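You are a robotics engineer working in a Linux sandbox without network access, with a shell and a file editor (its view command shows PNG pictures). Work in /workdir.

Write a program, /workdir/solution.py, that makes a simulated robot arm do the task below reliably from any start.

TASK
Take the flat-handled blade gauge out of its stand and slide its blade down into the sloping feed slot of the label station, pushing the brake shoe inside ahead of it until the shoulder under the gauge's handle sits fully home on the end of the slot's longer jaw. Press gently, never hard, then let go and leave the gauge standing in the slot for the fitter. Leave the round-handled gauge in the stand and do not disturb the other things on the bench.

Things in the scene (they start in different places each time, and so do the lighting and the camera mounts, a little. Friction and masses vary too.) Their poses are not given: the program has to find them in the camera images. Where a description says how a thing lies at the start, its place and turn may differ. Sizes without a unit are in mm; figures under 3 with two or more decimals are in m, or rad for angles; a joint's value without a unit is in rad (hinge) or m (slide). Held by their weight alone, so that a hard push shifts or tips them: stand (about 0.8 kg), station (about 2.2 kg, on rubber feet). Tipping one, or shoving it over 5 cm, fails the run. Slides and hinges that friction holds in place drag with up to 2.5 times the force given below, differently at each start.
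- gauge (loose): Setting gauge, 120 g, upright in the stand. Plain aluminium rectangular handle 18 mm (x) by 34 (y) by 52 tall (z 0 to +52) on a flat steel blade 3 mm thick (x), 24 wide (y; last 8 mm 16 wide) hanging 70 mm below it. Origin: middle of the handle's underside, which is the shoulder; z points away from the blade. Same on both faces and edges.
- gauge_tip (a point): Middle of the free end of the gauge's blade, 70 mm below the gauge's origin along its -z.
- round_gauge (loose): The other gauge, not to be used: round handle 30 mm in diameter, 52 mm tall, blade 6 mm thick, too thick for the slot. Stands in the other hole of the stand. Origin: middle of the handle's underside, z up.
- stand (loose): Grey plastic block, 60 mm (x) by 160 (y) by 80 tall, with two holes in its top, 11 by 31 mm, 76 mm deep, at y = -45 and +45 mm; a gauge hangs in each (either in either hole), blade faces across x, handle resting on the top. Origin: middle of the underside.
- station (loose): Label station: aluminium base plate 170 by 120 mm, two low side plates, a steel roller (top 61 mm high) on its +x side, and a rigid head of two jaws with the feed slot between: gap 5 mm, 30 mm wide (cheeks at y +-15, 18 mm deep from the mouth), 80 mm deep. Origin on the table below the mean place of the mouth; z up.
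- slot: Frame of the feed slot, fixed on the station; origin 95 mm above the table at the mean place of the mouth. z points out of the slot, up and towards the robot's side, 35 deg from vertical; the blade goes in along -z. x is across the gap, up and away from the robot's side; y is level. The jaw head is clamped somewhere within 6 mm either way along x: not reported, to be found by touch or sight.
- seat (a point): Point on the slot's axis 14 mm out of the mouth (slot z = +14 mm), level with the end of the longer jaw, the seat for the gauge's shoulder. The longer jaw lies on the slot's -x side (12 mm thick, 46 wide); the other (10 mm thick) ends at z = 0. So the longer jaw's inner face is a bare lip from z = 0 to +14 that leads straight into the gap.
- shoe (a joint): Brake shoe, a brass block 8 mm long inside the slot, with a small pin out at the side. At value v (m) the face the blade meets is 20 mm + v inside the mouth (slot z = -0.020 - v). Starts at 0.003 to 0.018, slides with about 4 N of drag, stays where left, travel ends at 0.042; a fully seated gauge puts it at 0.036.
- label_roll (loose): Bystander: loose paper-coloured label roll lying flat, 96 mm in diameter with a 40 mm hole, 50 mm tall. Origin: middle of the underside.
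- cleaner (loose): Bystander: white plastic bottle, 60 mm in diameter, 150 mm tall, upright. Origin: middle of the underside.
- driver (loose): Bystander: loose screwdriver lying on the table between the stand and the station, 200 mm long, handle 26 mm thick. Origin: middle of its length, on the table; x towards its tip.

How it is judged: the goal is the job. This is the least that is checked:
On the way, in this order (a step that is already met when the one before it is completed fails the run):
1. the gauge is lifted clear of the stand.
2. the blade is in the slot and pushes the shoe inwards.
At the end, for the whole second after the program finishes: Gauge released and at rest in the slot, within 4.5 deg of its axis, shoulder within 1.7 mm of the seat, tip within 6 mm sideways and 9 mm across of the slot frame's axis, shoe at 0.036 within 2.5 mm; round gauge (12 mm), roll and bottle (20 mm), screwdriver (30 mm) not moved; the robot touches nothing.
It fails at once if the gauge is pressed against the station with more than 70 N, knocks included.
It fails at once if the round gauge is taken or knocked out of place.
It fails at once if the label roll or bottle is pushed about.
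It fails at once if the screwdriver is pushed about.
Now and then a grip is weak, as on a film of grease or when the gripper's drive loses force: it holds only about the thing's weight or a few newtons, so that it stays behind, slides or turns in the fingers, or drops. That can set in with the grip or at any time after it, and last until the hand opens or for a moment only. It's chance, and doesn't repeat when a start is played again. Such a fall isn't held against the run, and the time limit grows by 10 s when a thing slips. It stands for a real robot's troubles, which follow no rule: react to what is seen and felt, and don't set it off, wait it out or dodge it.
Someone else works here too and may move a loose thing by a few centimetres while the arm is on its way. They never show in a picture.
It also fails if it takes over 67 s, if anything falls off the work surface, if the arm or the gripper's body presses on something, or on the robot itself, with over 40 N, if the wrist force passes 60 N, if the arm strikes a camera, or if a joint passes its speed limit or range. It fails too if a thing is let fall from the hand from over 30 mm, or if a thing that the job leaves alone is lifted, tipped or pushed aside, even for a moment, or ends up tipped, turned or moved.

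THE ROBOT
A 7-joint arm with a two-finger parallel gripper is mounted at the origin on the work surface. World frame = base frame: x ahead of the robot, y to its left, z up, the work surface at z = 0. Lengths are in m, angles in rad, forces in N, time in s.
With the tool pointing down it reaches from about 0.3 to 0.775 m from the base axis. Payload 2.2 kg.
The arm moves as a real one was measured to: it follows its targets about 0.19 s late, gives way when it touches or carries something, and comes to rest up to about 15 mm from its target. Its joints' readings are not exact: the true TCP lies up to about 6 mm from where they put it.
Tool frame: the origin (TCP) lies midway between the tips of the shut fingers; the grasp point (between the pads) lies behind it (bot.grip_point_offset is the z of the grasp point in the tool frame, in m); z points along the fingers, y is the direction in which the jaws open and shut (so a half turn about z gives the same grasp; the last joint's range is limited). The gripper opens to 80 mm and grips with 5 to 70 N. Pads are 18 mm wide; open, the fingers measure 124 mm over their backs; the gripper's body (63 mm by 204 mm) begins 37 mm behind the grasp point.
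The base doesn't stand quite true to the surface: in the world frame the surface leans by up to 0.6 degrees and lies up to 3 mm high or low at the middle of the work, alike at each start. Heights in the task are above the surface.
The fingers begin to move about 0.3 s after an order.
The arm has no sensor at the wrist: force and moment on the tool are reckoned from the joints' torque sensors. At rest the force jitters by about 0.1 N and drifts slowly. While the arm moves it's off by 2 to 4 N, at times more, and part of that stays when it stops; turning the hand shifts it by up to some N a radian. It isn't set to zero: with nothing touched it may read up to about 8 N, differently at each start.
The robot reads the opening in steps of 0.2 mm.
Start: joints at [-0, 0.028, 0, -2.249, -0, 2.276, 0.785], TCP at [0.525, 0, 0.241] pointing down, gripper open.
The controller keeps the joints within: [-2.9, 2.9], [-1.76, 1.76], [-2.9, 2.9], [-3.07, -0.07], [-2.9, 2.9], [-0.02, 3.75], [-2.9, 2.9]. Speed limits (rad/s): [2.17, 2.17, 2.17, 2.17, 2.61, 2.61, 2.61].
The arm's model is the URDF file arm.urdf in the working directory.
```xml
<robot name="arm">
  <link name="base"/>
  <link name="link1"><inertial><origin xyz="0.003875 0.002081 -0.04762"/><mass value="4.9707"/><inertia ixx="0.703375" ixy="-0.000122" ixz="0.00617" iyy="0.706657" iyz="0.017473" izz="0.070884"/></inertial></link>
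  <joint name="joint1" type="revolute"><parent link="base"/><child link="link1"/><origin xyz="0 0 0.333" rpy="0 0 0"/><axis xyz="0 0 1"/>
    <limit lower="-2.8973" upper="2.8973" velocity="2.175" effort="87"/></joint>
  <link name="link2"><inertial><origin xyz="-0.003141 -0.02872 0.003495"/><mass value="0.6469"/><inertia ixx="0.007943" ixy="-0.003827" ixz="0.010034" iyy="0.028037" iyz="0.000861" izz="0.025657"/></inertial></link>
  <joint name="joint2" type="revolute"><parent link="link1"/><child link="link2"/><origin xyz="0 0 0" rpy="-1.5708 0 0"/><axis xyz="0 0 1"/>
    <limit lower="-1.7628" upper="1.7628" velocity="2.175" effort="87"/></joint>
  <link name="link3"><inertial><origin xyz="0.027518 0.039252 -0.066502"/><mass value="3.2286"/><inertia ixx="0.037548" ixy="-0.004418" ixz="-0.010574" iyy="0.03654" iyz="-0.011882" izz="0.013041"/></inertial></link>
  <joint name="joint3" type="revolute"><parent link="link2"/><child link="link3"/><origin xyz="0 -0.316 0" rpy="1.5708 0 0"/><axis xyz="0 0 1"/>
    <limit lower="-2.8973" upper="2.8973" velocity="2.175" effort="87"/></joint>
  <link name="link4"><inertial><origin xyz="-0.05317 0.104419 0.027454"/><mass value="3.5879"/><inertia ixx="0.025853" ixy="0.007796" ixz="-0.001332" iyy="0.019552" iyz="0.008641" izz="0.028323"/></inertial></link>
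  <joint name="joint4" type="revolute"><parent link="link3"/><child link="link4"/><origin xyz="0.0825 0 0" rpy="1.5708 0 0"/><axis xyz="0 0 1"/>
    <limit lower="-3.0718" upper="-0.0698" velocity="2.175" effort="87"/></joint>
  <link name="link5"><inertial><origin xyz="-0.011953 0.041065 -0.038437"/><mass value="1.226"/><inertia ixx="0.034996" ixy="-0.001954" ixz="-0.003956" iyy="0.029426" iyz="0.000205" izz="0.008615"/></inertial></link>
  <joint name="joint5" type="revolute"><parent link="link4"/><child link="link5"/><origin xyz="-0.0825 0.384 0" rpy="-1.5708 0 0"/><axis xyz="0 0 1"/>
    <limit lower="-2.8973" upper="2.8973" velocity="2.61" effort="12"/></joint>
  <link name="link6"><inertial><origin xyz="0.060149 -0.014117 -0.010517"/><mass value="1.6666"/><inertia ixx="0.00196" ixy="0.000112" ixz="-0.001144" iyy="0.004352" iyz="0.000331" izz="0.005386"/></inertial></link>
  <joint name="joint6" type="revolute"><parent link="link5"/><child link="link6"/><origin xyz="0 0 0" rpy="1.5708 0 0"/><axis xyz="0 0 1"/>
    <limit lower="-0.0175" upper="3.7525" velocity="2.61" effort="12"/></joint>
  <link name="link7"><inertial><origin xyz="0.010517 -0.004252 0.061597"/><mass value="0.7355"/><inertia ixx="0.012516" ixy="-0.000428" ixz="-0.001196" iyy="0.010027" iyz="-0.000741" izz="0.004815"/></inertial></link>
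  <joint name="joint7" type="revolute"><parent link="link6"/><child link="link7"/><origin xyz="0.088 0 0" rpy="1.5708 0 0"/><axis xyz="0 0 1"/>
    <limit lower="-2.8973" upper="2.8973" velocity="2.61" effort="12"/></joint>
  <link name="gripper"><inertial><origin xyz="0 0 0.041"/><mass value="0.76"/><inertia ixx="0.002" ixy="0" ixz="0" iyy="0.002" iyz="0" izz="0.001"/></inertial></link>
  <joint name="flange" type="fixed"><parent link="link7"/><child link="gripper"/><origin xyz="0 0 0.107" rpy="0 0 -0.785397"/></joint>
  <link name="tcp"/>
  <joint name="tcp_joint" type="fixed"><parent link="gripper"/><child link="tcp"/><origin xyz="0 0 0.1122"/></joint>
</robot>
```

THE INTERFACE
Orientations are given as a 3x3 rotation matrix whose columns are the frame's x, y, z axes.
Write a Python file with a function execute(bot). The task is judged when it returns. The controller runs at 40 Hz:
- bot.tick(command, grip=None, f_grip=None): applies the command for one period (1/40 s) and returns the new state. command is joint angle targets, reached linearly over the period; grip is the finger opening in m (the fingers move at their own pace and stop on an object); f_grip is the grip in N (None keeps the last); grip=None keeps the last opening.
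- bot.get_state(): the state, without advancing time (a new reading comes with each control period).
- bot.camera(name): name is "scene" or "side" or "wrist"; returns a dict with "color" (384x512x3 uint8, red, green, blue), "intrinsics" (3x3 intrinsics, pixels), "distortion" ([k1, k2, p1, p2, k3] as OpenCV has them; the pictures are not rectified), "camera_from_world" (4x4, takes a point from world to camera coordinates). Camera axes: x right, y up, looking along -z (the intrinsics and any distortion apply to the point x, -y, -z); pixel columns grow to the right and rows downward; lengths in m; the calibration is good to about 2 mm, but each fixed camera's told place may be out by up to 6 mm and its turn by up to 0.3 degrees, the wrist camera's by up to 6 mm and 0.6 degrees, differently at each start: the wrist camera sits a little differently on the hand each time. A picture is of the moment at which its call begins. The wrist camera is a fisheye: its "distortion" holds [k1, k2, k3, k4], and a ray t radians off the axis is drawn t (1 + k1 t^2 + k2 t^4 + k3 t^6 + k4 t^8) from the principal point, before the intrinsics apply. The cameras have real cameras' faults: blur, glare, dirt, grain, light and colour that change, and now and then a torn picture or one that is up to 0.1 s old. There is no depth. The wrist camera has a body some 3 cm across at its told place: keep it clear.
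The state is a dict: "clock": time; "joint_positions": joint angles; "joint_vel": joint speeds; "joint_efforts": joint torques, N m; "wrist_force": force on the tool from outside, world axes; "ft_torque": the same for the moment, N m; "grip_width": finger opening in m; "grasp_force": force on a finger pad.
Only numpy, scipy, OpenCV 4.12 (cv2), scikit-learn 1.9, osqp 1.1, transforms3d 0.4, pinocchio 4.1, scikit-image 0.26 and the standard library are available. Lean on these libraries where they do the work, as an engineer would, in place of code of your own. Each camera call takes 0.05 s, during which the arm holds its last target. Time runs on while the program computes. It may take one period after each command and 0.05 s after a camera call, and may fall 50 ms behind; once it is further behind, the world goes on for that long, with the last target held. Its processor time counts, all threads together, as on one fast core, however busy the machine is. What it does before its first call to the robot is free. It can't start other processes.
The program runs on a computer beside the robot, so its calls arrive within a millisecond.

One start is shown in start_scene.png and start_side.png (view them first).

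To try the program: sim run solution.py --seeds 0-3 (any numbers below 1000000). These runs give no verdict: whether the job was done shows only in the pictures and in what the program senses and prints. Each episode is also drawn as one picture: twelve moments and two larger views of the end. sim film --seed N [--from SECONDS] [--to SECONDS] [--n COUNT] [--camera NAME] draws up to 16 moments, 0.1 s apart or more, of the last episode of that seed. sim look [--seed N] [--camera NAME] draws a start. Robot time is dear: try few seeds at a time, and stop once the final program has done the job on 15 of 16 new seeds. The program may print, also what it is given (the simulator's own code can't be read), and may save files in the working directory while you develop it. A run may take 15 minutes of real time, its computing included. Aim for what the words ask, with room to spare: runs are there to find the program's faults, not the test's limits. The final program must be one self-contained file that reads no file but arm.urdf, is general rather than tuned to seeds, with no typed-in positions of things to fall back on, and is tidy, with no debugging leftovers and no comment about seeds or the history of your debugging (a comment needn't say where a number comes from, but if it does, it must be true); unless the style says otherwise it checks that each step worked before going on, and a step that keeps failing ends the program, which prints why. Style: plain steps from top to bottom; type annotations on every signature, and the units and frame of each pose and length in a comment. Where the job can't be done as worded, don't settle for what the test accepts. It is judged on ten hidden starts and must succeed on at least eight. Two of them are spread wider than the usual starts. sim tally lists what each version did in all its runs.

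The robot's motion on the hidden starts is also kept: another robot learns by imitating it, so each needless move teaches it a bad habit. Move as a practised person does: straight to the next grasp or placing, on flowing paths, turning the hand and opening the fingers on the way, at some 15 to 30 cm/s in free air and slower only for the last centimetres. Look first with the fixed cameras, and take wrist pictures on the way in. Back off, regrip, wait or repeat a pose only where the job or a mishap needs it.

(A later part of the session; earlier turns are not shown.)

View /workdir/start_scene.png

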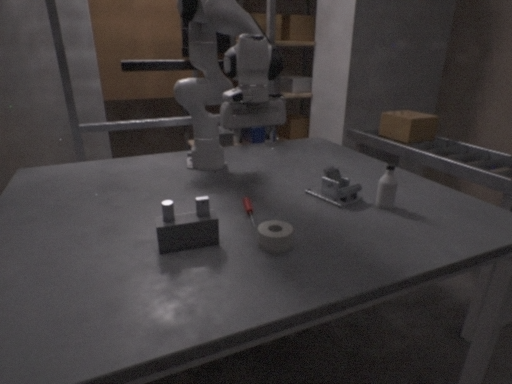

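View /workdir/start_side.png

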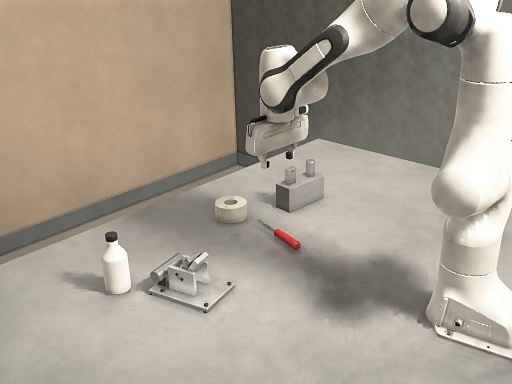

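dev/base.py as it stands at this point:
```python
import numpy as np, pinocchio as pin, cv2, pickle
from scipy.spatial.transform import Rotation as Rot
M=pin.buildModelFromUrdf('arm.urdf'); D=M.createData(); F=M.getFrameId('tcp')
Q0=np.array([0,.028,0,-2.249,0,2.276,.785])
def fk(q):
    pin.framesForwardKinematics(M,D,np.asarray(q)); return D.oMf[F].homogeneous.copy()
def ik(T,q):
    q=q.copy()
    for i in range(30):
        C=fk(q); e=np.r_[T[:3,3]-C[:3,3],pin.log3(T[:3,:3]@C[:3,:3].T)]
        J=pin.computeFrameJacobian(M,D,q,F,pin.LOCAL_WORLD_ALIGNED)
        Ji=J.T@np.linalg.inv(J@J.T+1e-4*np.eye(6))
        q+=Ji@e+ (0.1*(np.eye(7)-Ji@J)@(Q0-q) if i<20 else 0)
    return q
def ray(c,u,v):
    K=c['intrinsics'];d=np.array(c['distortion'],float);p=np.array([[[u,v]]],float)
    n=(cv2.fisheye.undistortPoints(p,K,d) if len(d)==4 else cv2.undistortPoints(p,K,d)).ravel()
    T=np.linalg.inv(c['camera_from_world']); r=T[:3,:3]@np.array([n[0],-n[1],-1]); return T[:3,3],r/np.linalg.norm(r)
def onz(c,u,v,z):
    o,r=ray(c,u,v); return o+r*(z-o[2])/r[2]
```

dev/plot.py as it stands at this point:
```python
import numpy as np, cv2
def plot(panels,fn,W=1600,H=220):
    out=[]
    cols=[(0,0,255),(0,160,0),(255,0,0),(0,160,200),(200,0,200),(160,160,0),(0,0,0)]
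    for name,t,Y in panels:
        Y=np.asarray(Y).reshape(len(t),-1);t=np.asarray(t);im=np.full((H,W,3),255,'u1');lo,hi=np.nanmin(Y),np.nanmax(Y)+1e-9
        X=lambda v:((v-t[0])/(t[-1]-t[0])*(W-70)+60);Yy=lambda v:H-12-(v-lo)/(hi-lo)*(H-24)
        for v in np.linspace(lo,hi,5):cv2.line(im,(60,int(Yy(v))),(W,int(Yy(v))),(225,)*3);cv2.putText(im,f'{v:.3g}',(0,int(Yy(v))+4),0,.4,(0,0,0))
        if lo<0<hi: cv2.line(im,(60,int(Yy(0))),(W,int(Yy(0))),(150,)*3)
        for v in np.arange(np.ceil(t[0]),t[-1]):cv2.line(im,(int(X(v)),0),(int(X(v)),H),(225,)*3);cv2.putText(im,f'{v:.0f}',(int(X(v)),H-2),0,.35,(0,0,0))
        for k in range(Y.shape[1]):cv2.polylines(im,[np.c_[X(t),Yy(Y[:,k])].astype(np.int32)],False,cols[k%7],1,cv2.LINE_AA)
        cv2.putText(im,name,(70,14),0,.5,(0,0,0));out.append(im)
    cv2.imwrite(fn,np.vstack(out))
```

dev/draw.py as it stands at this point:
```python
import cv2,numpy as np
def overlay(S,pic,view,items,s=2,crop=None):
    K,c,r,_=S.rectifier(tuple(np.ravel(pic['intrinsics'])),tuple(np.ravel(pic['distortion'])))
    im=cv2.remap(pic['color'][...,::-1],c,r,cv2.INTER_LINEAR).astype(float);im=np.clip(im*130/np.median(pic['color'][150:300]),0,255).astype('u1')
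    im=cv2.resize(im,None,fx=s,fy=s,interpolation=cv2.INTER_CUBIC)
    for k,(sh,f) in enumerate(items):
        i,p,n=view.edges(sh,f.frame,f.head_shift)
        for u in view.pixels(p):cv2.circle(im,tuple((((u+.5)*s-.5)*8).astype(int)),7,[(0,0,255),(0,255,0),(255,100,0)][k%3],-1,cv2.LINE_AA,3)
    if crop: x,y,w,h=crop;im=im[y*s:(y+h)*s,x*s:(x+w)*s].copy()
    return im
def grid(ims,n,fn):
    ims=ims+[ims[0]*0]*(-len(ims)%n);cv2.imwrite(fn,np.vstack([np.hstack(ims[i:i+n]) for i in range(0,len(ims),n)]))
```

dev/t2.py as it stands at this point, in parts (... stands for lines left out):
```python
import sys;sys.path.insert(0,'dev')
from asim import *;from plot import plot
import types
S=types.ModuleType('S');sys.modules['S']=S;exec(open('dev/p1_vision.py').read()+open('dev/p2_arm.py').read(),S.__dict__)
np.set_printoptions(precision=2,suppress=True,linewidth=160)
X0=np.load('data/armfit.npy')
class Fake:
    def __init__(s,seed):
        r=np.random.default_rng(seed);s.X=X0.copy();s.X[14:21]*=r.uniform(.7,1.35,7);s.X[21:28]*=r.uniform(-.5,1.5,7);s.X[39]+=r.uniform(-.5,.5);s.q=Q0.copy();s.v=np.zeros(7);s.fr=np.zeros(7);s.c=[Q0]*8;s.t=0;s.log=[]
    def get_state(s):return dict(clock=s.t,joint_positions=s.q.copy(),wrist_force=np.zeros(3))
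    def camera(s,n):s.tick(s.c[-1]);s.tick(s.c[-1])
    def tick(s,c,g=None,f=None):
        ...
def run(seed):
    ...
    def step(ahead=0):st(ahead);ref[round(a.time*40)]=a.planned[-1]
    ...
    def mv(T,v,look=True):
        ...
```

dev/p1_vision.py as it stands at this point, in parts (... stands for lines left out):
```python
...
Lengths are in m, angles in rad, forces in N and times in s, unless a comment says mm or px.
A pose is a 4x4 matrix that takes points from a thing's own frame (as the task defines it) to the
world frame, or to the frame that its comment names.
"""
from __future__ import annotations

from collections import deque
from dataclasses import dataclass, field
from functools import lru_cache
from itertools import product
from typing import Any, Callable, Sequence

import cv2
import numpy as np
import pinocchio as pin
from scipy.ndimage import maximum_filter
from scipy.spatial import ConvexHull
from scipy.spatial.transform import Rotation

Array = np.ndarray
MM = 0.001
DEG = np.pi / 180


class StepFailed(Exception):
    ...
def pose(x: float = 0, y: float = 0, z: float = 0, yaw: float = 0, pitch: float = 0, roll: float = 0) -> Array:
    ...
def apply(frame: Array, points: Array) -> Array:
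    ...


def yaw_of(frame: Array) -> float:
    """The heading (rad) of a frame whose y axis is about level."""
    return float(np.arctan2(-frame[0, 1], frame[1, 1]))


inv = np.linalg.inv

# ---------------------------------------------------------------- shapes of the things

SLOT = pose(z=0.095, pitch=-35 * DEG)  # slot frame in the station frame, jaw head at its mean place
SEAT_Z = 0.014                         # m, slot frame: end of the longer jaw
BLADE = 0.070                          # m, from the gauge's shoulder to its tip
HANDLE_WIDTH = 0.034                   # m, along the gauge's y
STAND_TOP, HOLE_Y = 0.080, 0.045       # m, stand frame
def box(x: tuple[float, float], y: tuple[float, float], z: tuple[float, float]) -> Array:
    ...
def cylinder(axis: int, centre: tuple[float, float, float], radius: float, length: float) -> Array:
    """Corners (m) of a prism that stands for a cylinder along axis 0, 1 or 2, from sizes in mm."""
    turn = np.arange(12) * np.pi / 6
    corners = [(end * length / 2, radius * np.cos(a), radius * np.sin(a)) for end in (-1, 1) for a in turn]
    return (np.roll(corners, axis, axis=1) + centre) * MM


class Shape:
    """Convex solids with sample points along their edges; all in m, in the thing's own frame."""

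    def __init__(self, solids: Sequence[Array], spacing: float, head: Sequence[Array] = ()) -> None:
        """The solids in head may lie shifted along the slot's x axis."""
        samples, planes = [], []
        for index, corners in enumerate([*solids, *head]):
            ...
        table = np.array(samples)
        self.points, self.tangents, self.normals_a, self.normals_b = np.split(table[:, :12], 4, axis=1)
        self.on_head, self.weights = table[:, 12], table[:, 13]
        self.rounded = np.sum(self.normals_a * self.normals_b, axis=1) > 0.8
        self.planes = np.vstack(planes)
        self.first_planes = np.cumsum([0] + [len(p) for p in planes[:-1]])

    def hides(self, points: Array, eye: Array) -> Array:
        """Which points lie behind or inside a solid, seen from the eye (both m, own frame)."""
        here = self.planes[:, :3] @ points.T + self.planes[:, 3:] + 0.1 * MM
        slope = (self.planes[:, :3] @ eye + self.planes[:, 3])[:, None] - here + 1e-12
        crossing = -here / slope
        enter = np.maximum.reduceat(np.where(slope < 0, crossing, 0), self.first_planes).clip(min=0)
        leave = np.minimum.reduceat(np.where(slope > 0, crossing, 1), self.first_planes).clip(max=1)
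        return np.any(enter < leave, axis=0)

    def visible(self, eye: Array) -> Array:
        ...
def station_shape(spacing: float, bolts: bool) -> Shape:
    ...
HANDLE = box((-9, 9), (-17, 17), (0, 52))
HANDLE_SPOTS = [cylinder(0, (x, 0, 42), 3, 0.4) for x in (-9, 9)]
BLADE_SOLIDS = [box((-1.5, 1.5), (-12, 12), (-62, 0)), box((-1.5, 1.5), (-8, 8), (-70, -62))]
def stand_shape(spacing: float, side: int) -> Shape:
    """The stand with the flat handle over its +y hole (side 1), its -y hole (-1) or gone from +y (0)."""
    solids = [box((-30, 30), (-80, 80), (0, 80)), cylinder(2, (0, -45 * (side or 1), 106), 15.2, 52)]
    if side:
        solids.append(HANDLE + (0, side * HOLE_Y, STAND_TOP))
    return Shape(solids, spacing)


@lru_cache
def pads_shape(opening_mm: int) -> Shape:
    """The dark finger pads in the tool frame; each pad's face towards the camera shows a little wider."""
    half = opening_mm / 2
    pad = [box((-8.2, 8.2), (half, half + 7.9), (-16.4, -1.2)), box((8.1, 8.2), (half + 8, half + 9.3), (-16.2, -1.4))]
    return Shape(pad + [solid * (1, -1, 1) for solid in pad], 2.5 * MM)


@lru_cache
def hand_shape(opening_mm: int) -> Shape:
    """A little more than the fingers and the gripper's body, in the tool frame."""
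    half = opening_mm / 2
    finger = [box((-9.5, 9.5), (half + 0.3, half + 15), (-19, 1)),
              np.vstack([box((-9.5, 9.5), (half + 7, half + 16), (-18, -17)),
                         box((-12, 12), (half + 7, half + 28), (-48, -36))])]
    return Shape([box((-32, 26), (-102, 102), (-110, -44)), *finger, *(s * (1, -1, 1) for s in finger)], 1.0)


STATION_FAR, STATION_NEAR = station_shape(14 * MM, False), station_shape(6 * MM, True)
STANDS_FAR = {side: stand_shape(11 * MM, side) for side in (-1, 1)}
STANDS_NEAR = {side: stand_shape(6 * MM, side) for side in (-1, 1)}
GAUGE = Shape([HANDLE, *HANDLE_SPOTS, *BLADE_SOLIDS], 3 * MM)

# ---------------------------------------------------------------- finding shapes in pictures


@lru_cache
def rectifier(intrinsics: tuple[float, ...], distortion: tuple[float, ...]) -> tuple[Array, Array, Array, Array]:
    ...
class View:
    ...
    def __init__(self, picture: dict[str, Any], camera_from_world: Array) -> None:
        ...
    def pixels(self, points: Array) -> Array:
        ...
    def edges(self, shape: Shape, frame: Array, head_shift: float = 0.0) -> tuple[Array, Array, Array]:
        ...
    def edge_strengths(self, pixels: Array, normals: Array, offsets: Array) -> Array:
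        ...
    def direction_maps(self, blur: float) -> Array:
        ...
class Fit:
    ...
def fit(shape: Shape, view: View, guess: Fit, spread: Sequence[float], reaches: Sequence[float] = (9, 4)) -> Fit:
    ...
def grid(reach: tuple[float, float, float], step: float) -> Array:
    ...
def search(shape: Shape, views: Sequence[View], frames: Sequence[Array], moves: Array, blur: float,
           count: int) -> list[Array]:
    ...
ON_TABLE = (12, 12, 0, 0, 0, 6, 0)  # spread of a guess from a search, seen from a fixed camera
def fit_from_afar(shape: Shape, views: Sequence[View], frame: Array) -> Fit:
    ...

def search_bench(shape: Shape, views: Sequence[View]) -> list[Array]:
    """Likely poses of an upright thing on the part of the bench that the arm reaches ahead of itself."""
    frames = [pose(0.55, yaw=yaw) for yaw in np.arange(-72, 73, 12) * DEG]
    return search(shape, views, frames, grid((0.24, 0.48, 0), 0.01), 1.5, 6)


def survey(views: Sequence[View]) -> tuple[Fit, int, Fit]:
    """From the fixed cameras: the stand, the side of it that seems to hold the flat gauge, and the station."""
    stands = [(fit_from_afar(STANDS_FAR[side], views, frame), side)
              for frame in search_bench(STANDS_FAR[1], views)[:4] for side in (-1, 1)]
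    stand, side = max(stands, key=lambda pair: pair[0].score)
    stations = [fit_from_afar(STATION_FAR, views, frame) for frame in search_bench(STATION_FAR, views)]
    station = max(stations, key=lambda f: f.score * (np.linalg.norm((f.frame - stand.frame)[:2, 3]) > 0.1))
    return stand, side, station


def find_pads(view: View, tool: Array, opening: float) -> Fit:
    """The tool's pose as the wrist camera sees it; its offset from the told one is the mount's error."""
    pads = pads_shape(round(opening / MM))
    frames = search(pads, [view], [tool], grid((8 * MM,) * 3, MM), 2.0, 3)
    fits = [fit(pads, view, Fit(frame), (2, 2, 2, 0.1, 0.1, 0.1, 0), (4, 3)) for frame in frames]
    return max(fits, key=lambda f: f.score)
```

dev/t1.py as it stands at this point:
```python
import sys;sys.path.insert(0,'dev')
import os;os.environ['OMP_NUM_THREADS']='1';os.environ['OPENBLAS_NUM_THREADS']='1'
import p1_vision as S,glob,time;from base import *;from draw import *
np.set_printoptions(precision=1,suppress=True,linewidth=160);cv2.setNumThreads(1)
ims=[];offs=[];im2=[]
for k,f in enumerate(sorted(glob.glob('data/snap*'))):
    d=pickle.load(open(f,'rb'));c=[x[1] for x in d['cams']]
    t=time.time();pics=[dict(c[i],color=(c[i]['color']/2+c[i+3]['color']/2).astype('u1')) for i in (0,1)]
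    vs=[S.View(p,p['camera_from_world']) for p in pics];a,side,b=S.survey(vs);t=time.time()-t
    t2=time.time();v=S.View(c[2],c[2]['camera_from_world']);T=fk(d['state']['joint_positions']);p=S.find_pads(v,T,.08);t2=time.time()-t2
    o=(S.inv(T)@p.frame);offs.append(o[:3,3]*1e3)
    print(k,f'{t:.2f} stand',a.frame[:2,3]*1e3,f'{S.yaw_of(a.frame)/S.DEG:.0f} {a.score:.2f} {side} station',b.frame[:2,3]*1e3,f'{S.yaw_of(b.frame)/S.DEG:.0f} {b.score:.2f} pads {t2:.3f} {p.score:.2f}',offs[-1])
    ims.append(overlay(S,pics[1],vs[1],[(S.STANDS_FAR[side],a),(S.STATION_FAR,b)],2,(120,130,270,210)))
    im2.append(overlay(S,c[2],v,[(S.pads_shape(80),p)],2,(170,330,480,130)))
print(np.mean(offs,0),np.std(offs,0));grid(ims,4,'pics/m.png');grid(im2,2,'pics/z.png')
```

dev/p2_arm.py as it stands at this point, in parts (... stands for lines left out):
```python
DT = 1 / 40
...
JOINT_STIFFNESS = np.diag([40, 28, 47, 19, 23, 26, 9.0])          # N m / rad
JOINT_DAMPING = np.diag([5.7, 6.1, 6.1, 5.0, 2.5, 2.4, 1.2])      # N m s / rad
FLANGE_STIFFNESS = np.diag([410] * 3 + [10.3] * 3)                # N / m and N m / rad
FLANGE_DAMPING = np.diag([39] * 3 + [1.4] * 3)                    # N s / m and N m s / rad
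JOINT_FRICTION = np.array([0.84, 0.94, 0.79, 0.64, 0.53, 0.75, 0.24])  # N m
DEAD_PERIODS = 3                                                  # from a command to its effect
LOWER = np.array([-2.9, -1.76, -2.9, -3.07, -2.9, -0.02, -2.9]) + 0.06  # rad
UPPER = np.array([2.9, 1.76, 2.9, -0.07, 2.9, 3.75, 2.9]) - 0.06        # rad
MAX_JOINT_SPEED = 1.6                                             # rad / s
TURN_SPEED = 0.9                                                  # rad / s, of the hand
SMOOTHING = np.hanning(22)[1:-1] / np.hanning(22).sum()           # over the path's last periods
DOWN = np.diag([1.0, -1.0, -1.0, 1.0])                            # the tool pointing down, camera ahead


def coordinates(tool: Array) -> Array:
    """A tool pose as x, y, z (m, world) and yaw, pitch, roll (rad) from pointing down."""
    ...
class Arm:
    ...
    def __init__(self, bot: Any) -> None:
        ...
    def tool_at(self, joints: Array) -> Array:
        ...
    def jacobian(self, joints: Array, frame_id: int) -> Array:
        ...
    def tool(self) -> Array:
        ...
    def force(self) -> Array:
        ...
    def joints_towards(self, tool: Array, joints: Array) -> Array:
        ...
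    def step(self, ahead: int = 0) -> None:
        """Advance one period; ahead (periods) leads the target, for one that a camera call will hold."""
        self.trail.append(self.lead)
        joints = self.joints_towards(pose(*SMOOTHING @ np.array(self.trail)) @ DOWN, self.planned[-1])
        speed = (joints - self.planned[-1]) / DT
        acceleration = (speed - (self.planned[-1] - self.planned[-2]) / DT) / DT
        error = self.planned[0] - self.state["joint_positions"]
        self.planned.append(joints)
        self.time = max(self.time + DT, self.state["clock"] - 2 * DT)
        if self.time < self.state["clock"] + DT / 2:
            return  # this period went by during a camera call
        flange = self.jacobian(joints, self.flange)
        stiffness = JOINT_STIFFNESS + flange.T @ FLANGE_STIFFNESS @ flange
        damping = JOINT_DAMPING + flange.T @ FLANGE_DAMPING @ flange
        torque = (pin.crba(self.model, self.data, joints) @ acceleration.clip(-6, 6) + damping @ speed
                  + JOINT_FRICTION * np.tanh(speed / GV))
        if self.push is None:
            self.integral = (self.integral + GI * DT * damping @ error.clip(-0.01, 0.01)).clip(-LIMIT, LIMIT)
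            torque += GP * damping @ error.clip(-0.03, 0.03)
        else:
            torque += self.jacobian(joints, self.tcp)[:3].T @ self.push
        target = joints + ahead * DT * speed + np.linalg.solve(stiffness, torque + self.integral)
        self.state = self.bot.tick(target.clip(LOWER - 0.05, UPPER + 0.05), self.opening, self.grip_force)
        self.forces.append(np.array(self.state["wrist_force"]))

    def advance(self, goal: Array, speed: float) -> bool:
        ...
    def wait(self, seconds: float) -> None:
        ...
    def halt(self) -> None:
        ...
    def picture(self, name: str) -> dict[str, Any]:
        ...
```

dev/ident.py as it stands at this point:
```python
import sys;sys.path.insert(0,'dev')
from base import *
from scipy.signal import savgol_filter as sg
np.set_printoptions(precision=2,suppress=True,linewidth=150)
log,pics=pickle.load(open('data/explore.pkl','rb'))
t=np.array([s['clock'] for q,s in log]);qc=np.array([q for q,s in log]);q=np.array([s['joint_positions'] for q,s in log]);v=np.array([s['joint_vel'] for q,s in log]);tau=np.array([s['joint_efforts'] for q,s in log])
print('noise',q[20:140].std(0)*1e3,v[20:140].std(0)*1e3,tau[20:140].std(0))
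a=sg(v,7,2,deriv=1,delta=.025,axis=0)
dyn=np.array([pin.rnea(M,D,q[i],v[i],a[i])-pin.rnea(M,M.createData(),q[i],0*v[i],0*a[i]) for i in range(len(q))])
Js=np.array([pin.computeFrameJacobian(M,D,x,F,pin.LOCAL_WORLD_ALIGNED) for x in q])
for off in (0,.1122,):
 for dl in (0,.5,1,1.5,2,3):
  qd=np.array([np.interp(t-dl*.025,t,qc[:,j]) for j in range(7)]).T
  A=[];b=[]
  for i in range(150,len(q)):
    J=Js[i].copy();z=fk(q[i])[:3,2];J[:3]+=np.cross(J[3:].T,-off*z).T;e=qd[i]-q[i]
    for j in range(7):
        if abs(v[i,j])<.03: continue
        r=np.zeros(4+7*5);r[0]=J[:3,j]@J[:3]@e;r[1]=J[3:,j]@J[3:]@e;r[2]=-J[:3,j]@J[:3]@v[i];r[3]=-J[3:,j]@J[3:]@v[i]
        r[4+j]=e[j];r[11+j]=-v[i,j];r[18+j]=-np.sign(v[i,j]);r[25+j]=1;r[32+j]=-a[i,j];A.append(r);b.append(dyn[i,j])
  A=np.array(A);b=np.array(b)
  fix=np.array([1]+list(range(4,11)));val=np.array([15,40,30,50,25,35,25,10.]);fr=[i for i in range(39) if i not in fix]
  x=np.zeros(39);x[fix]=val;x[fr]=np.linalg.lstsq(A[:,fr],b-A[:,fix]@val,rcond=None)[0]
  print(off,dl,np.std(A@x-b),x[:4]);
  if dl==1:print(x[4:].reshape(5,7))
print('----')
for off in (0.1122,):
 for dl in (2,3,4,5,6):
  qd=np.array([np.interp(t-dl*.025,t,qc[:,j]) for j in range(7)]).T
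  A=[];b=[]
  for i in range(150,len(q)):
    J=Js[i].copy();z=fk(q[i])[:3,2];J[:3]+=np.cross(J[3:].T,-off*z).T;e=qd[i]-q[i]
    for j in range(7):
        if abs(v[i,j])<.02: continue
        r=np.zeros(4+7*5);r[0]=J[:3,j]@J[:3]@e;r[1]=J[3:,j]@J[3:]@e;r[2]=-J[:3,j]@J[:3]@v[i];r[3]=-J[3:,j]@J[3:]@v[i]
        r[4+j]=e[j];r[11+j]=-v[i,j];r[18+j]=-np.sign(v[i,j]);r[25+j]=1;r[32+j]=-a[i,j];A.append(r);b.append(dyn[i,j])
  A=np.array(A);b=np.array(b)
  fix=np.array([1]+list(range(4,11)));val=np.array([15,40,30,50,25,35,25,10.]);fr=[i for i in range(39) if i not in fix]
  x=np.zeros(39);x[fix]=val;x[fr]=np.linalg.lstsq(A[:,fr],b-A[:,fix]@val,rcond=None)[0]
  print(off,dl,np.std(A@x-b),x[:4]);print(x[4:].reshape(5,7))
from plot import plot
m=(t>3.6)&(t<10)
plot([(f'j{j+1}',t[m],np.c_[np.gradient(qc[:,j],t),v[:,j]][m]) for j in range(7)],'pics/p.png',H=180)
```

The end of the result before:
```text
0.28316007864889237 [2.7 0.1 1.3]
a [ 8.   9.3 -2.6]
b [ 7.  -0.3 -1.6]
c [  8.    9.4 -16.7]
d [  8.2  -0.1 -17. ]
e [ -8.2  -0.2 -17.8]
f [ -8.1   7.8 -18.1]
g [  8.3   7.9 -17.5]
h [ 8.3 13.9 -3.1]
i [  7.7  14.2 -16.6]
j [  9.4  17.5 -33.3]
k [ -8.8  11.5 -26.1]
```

```bash
cd /workdir; python3 - <<'E'
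s=open('dev/p1_vision.py').read()
a=s.index('class Shape:');b=s.index('    def hides(')
s=s[:a]+'''def solid_edges(corners: Array) -> list[Array]:
    """A convex solid's edges, each as four rows: its two ends (m) and the normals of its two faces."""
    hull, edges = ConvexHull(corners), []
    for face, corner in product(range(len(hull.simplices)), range(3)):
        other = hull.neighbors[face, corner]
        normals = hull.equations[[face, other], :3]
        if face < other and normals[0] @ normals[1] < 0.999:
            edges.append(np.vstack([corners[np.delete(hull.simplices[face], corner)], normals]))
    return edges


class Shape:
    """Convex solids with sample points along their edges; all in m, in the thing's own frame."""

    def __init__(self, solids: Sequence[Array], spacing: float, head: Sequence[Array] = (),
                 lines: Sequence[Array] = ()) -> None:
        """The solids in head may lie shifted along the slot's x; lines, if given, replace the solids' edges."""
        edges = [(np.vstack([ends, (0, 0, 1), (0, 0, -1)]), False) for ends in lines]
        edges = edges or [(edge, on_head) for on_head, group in ((False, solids), (True, head))
                          for solid in group for edge in solid_edges(solid)]
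        samples = []
        for (start, end, normal_a, normal_b), on_head in edges:
            length = np.linalg.norm(end - start)
            count = max(1, round(length / spacing))
            samples += [np.r_[start + share * (end - start), (end - start) / length, normal_a, normal_b, on_head,
                              min(1.0, length / spacing)] for share in (np.arange(count) + 0.5) / count]
        table = np.array(samples)
        self.points, self.tangents, self.normals_a, self.normals_b = np.split(table[:, :12], 4, axis=1)
        self.on_head, self.weights = table[:, 12], table[:, 13]
        self.rounded = np.sum(self.normals_a * self.normals_b, axis=1) > 0.8
        planes = [np.unique(ConvexHull(solid).equations.round(7), axis=0) for solid in [*solids, *head]]
        self.planes = np.vstack(planes)
        self.first_planes = np.cumsum([0] + [len(p) for p in planes[:-1]])

'''+s[b:]
a=s.index('@lru_cache\ndef pads_shape');b=s.index('@lru_cache\ndef hand_shape')
s=s[:a]+'''def fingers_shape(opening: float) -> Shape:
    """The edges of the fingertips that the wrist camera sees, in the tool frame, at an opening in m."""
    tip, back = (8, 9.3, -2.6), (-8.1, 7.8, -18)  # mm, with y from the pad's face
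    chains = [[(7.2, 0, -1.8), tip, (8.2, 13.9, -3.1), (7.8, 14.2, -16.6)], [tip, (8, 9.4, -16.7), (8.2, 0, -17)],
              [(-8.2, 0, -10), (-8.2, 0, -17.8), back, (8.3, 7.9, -17.5), (9.4, 17.5, -33.3)],
              [back, (-8.8, 11.5, -26.1)]]
    lines = [(np.array(ends) * MM + (0, opening / 2, 0)) * (1, side, 1)
             for side in (-1, 1) for chain in chains for ends in zip(chain, chain[1:])]
    return Shape([box((-32, 26), (-102, 102), (-110, -46))], 2 * MM, lines=lines)


'''+s[b:]
s=s.replace("pads = pads_shape(round(opening / MM))","pads = fingers_shape(opening)")
s=s.replace("GAUGE = Shape(","BOTTLE = Shape([cylinder(2, (0, 0, 50), 30, 100), cylinder(2, (0, 0, 143), 14, 14)], 8 * MM)\nGAUGE = Shape(")
open('dev/p1_vision.py','w').write(s)
t=open('dev/t1.py').read().replace("S.pads_shape(80)","S.fingers_shape(.08)");open('dev/t1.py','w').write(t)
E
python3 dev/t1.py | sed 's/.*pads//'
```

View /workdir/pics/z.png

```text
 0.031 0.60 [-2.2 -3.5 -1.2]
 0.029 0.65 [-4.6  1.8  1.3]
 0.028 0.55 [ 2.   0.2 -3.4]
 0.028 0.68 [-0.3  3.3 -3. ]
 0.024 0.59 [-3.6 -3.1  2.6]
 0.031 0.54 [ 1.6 -4.7 -3.7]
 0.025 0.63 [-2.5  2.1 -1.4]
 0.027 0.60 [-3.1  2.7 -1.8]
 0.029 0.65 [ 0.7  0.9 -2.5]
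 0.028 0.56 [-4.4  1.1  0.1]
 0.024 0.62 [3.8 1.9 2.5]
 0.027 0.66 [1.3 0.8 4.4]
 0.030 0.61 [-1.3 -1.8 -1.7]
 0.027 0.57 [ 0.3  2.5 -4.5]
 0.029 0.70 [-0.2  2.8 -2. ]
 0.028 0.66 [ 0.5 -1.2 -1.7]
[-0.8  0.4 -1. ] [2.4 2.4 2.4]
```

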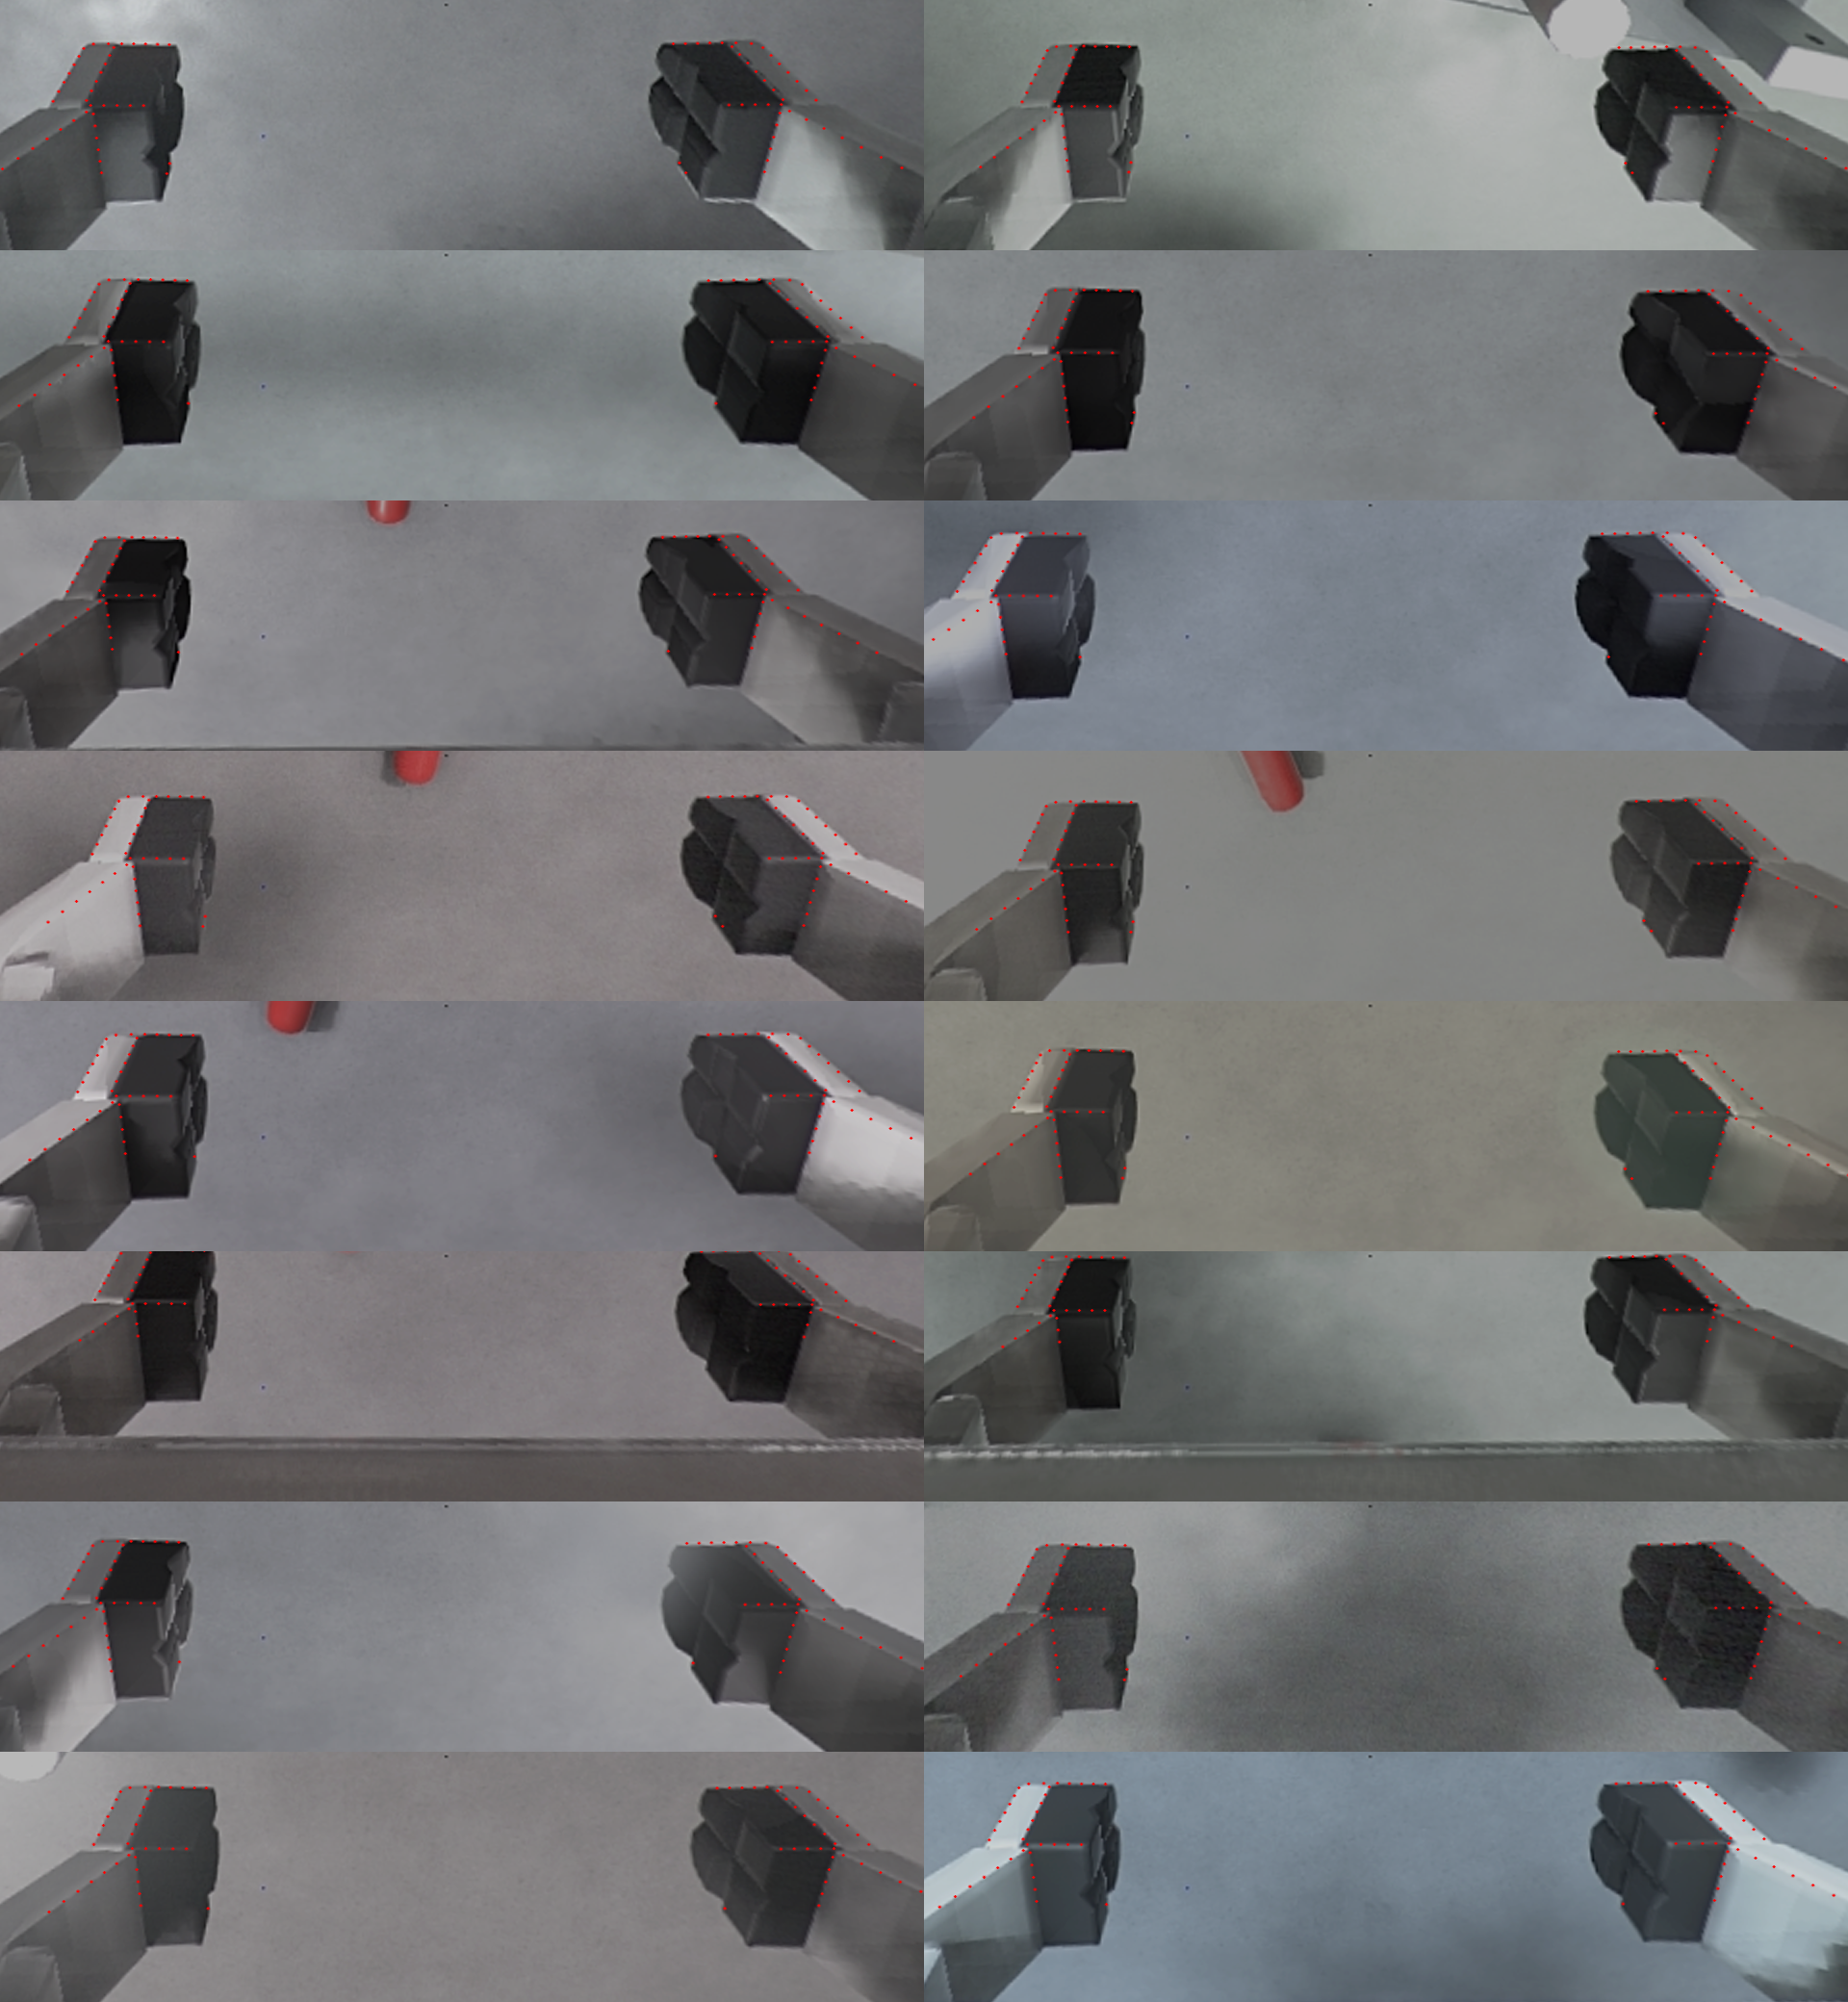

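```bash
cd /workdir; python3 - <<'E'
s=open('dev/p1_vision.py').read()
s=s.replace("box((-32, 26), (-102, 102), (-110, -46))","box((-32, 10), (-102, 102), (-110, -46))").replace("box((-32, 26), (-102, 102), (-110, -44))","box((-32, 13), (-102, 102), (-110, -45))")
s=s.replace('''def survey(views: Sequence[View]) -> tuple[Fit, int, Fit]:
    """From the fixed cameras: the stand, the side of it that seems to hold the flat gauge, and the station."""
    stands = [(fit_from_afar(STANDS_FAR[side], views, frame), side)
              for frame in search_bench(STANDS_FAR[1], views)[:4] for side in (-1, 1)]
    stand, side = max(stands, key=lambda pair: pair[0].score)
    stations = [fit_from_afar(STATION_FAR, views, frame) for frame in search_bench(STATION_FAR, views)]
    station = max(stations, key=lambda f: f.score * (np.linalg.norm((f.frame - stand.frame)[:2, 3]) > 0.1))
    return stand, side, station
''','''def track(near: Shape, far: Shape, view: View, last: Fit, spread: Sequence[float]) -> Fit:
    """A standing thing's fit in a wrist picture, though it may have been moved by some cm since the last."""
    best = fit(near, view, last, spread, (6, 3))
    frames = [last.frame @ pose(yaw=turn * DEG) for turn in range(-15, 16, 5)]
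    frame = search(far, [view], frames, grid((0.064, 0.064, 0), 0.004), 2.5, 1)[0]
    if distance(frame, best.frame) > 4 * MM or abs(yaw_of(inv(frame) @ best.frame)) > 4 * DEG:
        moved = fit(near, view, Fit(frame, 0.0, last.head_shift), spread, (7, 3))
        best = moved if moved.score > best.score + 0.03 else best
    return best
''')
s=s.replace('''inv = np.linalg.inv
''','''def distance(a: Array, b: Array) -> float:
    """The distance (m) between two poses' origins."""
    return float(np.linalg.norm(a[:3, 3] - b[:3, 3]))


def angle(a: Array, b: Array) -> float:
    """The turn (rad) between two poses."""
    return float(np.linalg.norm(pin.log3(a[:3, :3].T @ b[:3, :3])))


inv = np.linalg.inv
''').replace("from scipy.spatial.transform import Rotation\n","").replace("dataclass, field","dataclass")
open('dev/p1_vision.py','w').write(s)
s=open('dev/p2_arm.py').read()
s=s[:s.index('GV,GI,GP')]
s=s.replace('speed / GV','speed / 0.012').replace('GI * DT','18 * DT').replace('GP * damping','3 * damping').replace('ROOM','0.15').replace('LIMIT','MAX_INTEGRAL').replace('EASE','JOINT_SHARES')
s=s.replace("MAX_JOINT_SPEED = 1.6 ","""JOINT_SHARES = np.array([0.5, 1, 0.15, 1, 1, 1, 1])                # low for the joints that swing the elbow out
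MAX_INTEGRAL = np.array([6, 9, 6, 7, 2, 3, 1.0])                  # N m
MAX_JOINT_SPEED = 1.5 """).replace("TURN_SPEED = 0.9","TURN_SPEED = 0.7")
open('dev/p2_arm.py','w').write(s)
E
cat > dev/p3_job.py <<'E'


# ---------------------------------------------------------------- the job

GRASP_Z = 0.028       # m, gauge frame: where the pads hold the handle
OPEN = 0.060          # m, finger opening around the handle
TRAVEL = 0.25         # m / s, in free air
PRESS = 17.0          # N along the slot: well over the shoe's drag
NEAR_SPREAD = (4, 4, 3, 0.7, 0.7, 2, 3)


class Mishap(Exception):
    """Something went wrong that another try may put right."""


class Job:
    """What is known of the things on the bench, and the steps of the job."""

    def __init__(self, bot: Any) -> None:
        self.arm = Arm(bot)
        self.grip_point = bot.grip_point_offset  # m, tool z
        self.next_picture = 0.0                  # s
        self.force_zero = self.arm.force         # N, world
        self.held: Array | None = None           # the gauge's pose in the tool frame

    def fixed_views(self) -> list[View]:
        views = []
        for name in ("scene", "side"):
            pictures = [self.arm.picture(name) for _ in range(2)]
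            mean = dict(pictures[0], color=np.mean([p["color"] for p in pictures], axis=0))
            views.append(View(mean, mean["camera_from_world"]))
        return views

    def wrist_view(self) -> tuple[View, Array]:
        self.arm.step(ahead=1)
        picture = self.arm.picture("wrist")
        tool = inv(picture["camera_from_world"]) @ self.told_mount
        view = View(picture, self.mount @ inv(tool))
        view.blockers = [(hand_shape(2 * round(self.arm.state["grip_width"] / (2 * MM))), tool)]
        self.next_picture = self.arm.state["clock"] + 0.2
        return view, tool

    def survey(self) -> None:
        picture, tool = self.arm.picture("wrist"), self.arm.tool
        self.told_mount = picture["camera_from_world"] @ tool
        fingers = find_pads(View(picture, picture["camera_from_world"]), tool, self.arm.state["grip_width"])
        self.mount = picture["camera_from_world"] @ fingers.frame
        views = self.fixed_views()
        stands = [{side: fit_from_afar(STANDS_FAR[side], views, frame) for side in (-1, 1)}
                  for frame in search_bench(STANDS_FAR[1], views)[:3]]
        stand = max(stands, key=lambda fits: fits[1].score + fits[-1].score)
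        self.side_evidence = stand[1].score - stand[-1].score
        self.stand = stand[self.side]
        stations = [fit_from_afar(STATION_FAR, views, frame) for frame in search_bench(STATION_FAR, views)]
        self.station = max(stations, key=lambda f: f.score * (distance(f.frame, self.stand.frame) > 0.1))
        self.gauge = self.hole

    @property
    def side(self) -> int:
        return 1 if self.side_evidence > 0 else -1

    @property
    def hole(self) -> Array:
        return self.stand.frame @ pose(0, self.side * HOLE_Y, STAND_TOP)

    @property
    def slot(self) -> Array:
        return self.station.frame @ SLOT @ pose(self.station.head_shift)

    def in_sight(self, view: View, frame: Array) -> bool:
        column, row = view.pixels(apply(frame, np.array([0, 0, 0.07])))
        return 110 < column < 570 and 80 < row < 420

    def watch_stand(self) -> None:
        view, _ = self.wrist_view()
        if not self.in_sight(view, self.stand.frame):
            return
        stand = track(STANDS_NEAR[self.side], STANDS_FAR[self.side], view, self.stand, NEAR_SPREAD)
        if stand.score < 0.25:
            return
        self.side_evidence += self.side * (stand.score - fit(STANDS_NEAR[-self.side], view, stand, NEAR_SPREAD, (3,)).score)
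        self.stand = stand
        view.blockers.append((STANDS_FAR[1 if self.side < 0 else -1] if False else STAND_BLOCK, stand.frame))
        gauge = fit(GAUGE, view, Fit(self.hole), (1.5, 1.5, 0.5, 0.3, 0.3, 3, 0), (7, 3))
        self.gauge = gauge.frame if gauge.score > 0.3 else self.hole

    def watch_station(self) -> None:
        view, tool = self.wrist_view()
        gauge = fit(GAUGE, view, Fit(tool @ self.held), (1, 0.5, 1, 0.3, 1, 0.3, 0), (6, 3))
        if gauge.score > 0.3:
            self.held = inv(tool) @ gauge.frame
        view.blockers.append((GAUGE, tool @ self.held))
        if self.in_sight(view, self.station.frame):
            station = track(STATION_NEAR, STATION_FAR, view, self.station, NEAR_SPREAD)
            if station.score > 0.25:
                self.station = station

    def move(self, goal: Callable[[], Array], speed: float, watch: Callable[[], None] | None = None,
             limit: float = 15.0) -> None:
        while not self.arm.advance(goal(), speed):
            if np.linalg.norm(self.arm.force - self.force_zero) > limit:
                self.arm.halt()
                raise Mishap("the hand met something")
            if watch and self.arm.state["clock"] >= self.next_picture:
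                watch()

    def pick(self) -> None:
        arm = self.arm
        lean = np.interp(np.linalg.norm(self.gauge[:2, 3]), (0.68, 0.78), (18, 0)) * DEG
        grasp = pose(z=GRASP_Z, pitch=lean) @ pose(z=self.grip_point) @ DOWN
        arm.opening = OPEN
        self.move(lambda: pose(z=0.075) @ self.gauge @ grasp, TRAVEL, self.watch_stand)
        self.move(lambda: pose(z=0.02) @ self.gauge @ grasp, 0.09, self.watch_stand)
        self.move(lambda: self.gauge @ grasp, 0.07)
        arm.wait(0.1)
        arm.opening = 0.0
        arm.wait(0.7)
        self.held = inv(arm.tool) @ self.gauge
        self.held = pose(self.held[0, 3], 0, self.held[2, 3]) @ DOWN @ pose(pitch=pin.rpy.matrixToRpy((DOWN @ self.held)[:3, :3])[1])
        top = pose(z=0.14) @ self.gauge @ grasp
        self.move(lambda: top, 0.2)

    def tip_at(self, x: float, z: float) -> Callable[[], Array]:
        return lambda: self.slot @ pose(x, 0, z + BLADE) @ inv(self.held)

    @property
    def tip(self) -> Array:
        return apply(inv(self.slot) @ self.arm.tool @ self.held, np.array([0, 0, -BLADE]))

    def insert(self) -> None:
        arm = self.arm
        self.move(self.tip_at(0.0025, 0.055), TRAVEL, self.watch_station)
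        self.move(self.tip_at(0.0025, 0.018), 0.045, self.watch_station)
        self.force_zero, free = arm.force, arm.integral
        self.move(self.tip_at(0.0025, 0.012), 0.025, limit=9)
        self.move(self.tip_at(-0.002, 0.004), 0.02, limit=9)
        self.move(self.tip_at(-0.001, -0.012), 0.03, limit=9)
        self.move(self.tip_at(0, SEAT_Z - BLADE + 0.004), 0.04, limit=20)
        self.move(self.tip_at(0, SEAT_Z - BLADE), 0.015, limit=20)
        arm.wait(0.2)
        axis, push = self.slot[:3, 2], 0.0
        for _ in range(40):
            push = np.clip(push + 4 * DT * (PRESS - (arm.force - self.force_zero) @ axis), 0, 25)
            arm.push = -push * axis
            arm.step()
        self.watch_station()
        arm.halt()
        arm.push, arm.integral = np.zeros(3), free
        arm.opening = OPEN
        arm.wait(0.55)
        arm.push = None
        away = arm.tool @ pose(z=-0.09)
        self.move(lambda: away, 0.15)
        arm.wait(0.6)
        self.wrist_view()


STAND_BLOCK = Shape([box((-30, 30), (-80, 80), (0, 79.5))], 1.0)


def execute(bot: Any) -> None:
    job = Job(bot)
    job.survey()
    job.pick()
    job.insert()
E
cat > dev/wrap.py <<'E'
import sys,pickle,time,traceback,hashlib,types,os,numpy as np
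S=types.ModuleType('S');sys.modules['S']=S;exec(compile(open('solution.py').read(),'solution.py','exec'),S.__dict__)
R=dict(ticks=[],pics=[],fits=[],ev=[]);J=[None]
class Rec:
    def __init__(s,b):s.b=b;s.grip_point_offset=b.grip_point_offset;s.t=0;s.hook=None
    def get_state(s):st=s.b.get_state();s.t=st['clock'];return st
    def tick(s,q,g=None,f=None):
        if s.hook and J[0]:g,f=s.hook(s,J[0],g,f)
        st=s.b.tick(q,g,f);s.t=st['clock'];j=J[0]
        R['ticks'].append((q,st,j.arm.planned[0],dict(j.__dict__,arm=None)) if j else (q,st,q,{}));return st
    def camera(s,n):
        c=s.b.camera(n);R['pics'].append((s.t,n,c));return c
names={}
def name(sh):
    for k,v in S.__dict__.items():
        if v is sh:return k
        if isinstance(v,dict) and k.startswith('STANDS'):
            for a,b in v.items():
                if b is sh:return f'{k}[{a}]'
    return 'other'
f0=S.fit
def fit(sh,v,g,*a,**k):
    r=f0(sh,v,g,*a,**k)
    if id(sh) not in names:names[id(sh)]=name(sh)
    R['fits'].append((len(R['pics'])-1,names[id(sh)],r.frame,r.score,r.head_shift,v.projection,v.eye));return r
S.fit=fit
i0=S.Job.__init__
def init(s,b):i0(s,b);J[0]=s
S.Job.__init__=init
def execute(bot,hook=None):
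    b=Rec(bot);b.hook=hook
    S.print=lambda *a:(print(f'[{b.t:.1f}]',*a),R['ev'].append((b.t,a)))
    try:S.execute(b)
    except Exception as e:traceback.print_exc(limit=-3,file=sys.stdout)
    finally:
        c=[p for p in R['pics'] if p[1]=='side'][0][2];tag=hashlib.md5(np.round(c['camera_from_world'],3).tobytes()).hexdigest()[:4]
        for t in R['ticks']:
            for k,v in t[3].items():
                if isinstance(v,S.Fit):t[3][k]=(v.frame,v.score,v.head_shift)
        for t in R['ticks']:
            for k in [k for k,v in t[3].items() if not isinstance(v,(tuple,np.ndarray,float,int,str,type(None)))]:del t[3][k]
        pickle.dump(R,open(f'data/run_{tag}.pkl','wb'));print('log',tag)
E
cat > dev/show.py <<'E'
import sys;sys.path.insert(0,'dev');sys.path.insert(0,'.')
from base import *;from plot import plot;from draw import *
import solution as S
np.set_printoptions(precision=1,suppress=True,linewidth=170)
R=pickle.load(open(f'data/run_{sys.argv[1]}.pkl','rb'));T=R['ticks']
t0,t1=(float(sys.argv[2]),float(sys.argv[3])) if len(sys.argv)>3 else (0,99)
T=[x for x in T if t0<=x[1]['clock']<=t1]
t=np.array([x[1]['clock'] for x in T]);tool=np.array([fk(x[1]['joint_positions']) for x in T]);ref=np.array([fk(x[2]) for x in T])
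f=np.array([x[1]['wrist_force'] for x in T]);st=T[-1][3]['station'];slot=st[0]@S.SLOT@S.pose(st[2])
tip=np.array([(S.inv(slot)@a@x[3]['held']@[0,0,-.07,1])[:3] if x[3].get('held') is not None else [0,0,0] for a,x in zip(tool,T)])*1e3
plot([('err mm',t,1e3*(tool-ref)[:,:3,3]),('speed',t,np.linalg.norm(np.gradient(tool[:,:3,3],t,axis=0),axis=1)),('force slot',t,(f-f[0])@slot[:3,:3]),('tip xy',t,tip[:,:2].clip(-8,8)),('tip z',t,tip[:,2].clip(-70,70)),('grip',t,[[x[1]['grip_width']*1e3,x[1]['grasp_force']] for x in T])],'pics/p.png',H=190)
ims=[]
for i,(tt,n,c) in enumerate(R['pics']):
    if n!='wrist' or not t0<=tt<=t1:continue
    fs=[x for x in R['fits'] if x[0]==i];v=S.View(c,c['camera_from_world']);best={};tl=S.inv(c['camera_from_world'])@T[-1][3]['told_mount']
    for x in fs:
        k=x[1].split('[')[0];v.projection,v.eye=x[5],x[6]
        if k!='other' and (k not in best or x[3]>best[k][3]):best[k]=x
    s=f'{tt:.2f} '
    for k,x in best.items():
        Fm=x[2]@S.SLOT@S.pose(x[4])@S.inv(S.SLOT) if 'STATION' in k else x[2]
        s+=f'| {x[1]} {x[3]:.2f} {Fm[:3,3]*1e3} {np.degrees(pin.rpy.matrixToRpy(Fm[:3,:3]))} '+(f'h{x[4]*1e3:.1f}' if 'STATION' in k else '')
        if k=='GAUGE':H=S.DOWN@S.inv(tl)@Fm;s+=f'in tool {H[:3,3]*1e3} {np.degrees(pin.rpy.matrixToRpy(H[:3,:3]))}'
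    print(s);v.blockers=[]
    im=overlay(S,c,v,[(eval('S.'+x[1]),S.Fit(x[2],0,x[4])) for x in best.values()],1,(100,40,500,420));cv2.putText(im,f'{tt:.2f}',(5,20),0,.6,(0,255,255),2);ims.append(im)
if len(ims)>20:ims=[ims[int(i)] for i in np.linspace(0,len(ims)-1,20)]
grid(ims,4,'pics/m.png')
E
cat dev/p1_vision.py dev/p2_arm.py dev/p3_job.py > solution.py; sim run dev/wrap.py --seeds 2
```

```text
seed 2: ran (13.87 s, 0.37 s of it while the program computed)
  peaks (forces smoothed over 0.04 s; joint_speed as a share of its limit): {'wrist_N': 16.69, 'joint_speed': 0.33}; upsets: ['station was moved 19 mm at 6.9 s']
  printed:
    log 93ca
seed 2 drawn, picture: /workdir/pics/film_19_2.png
1 run
```

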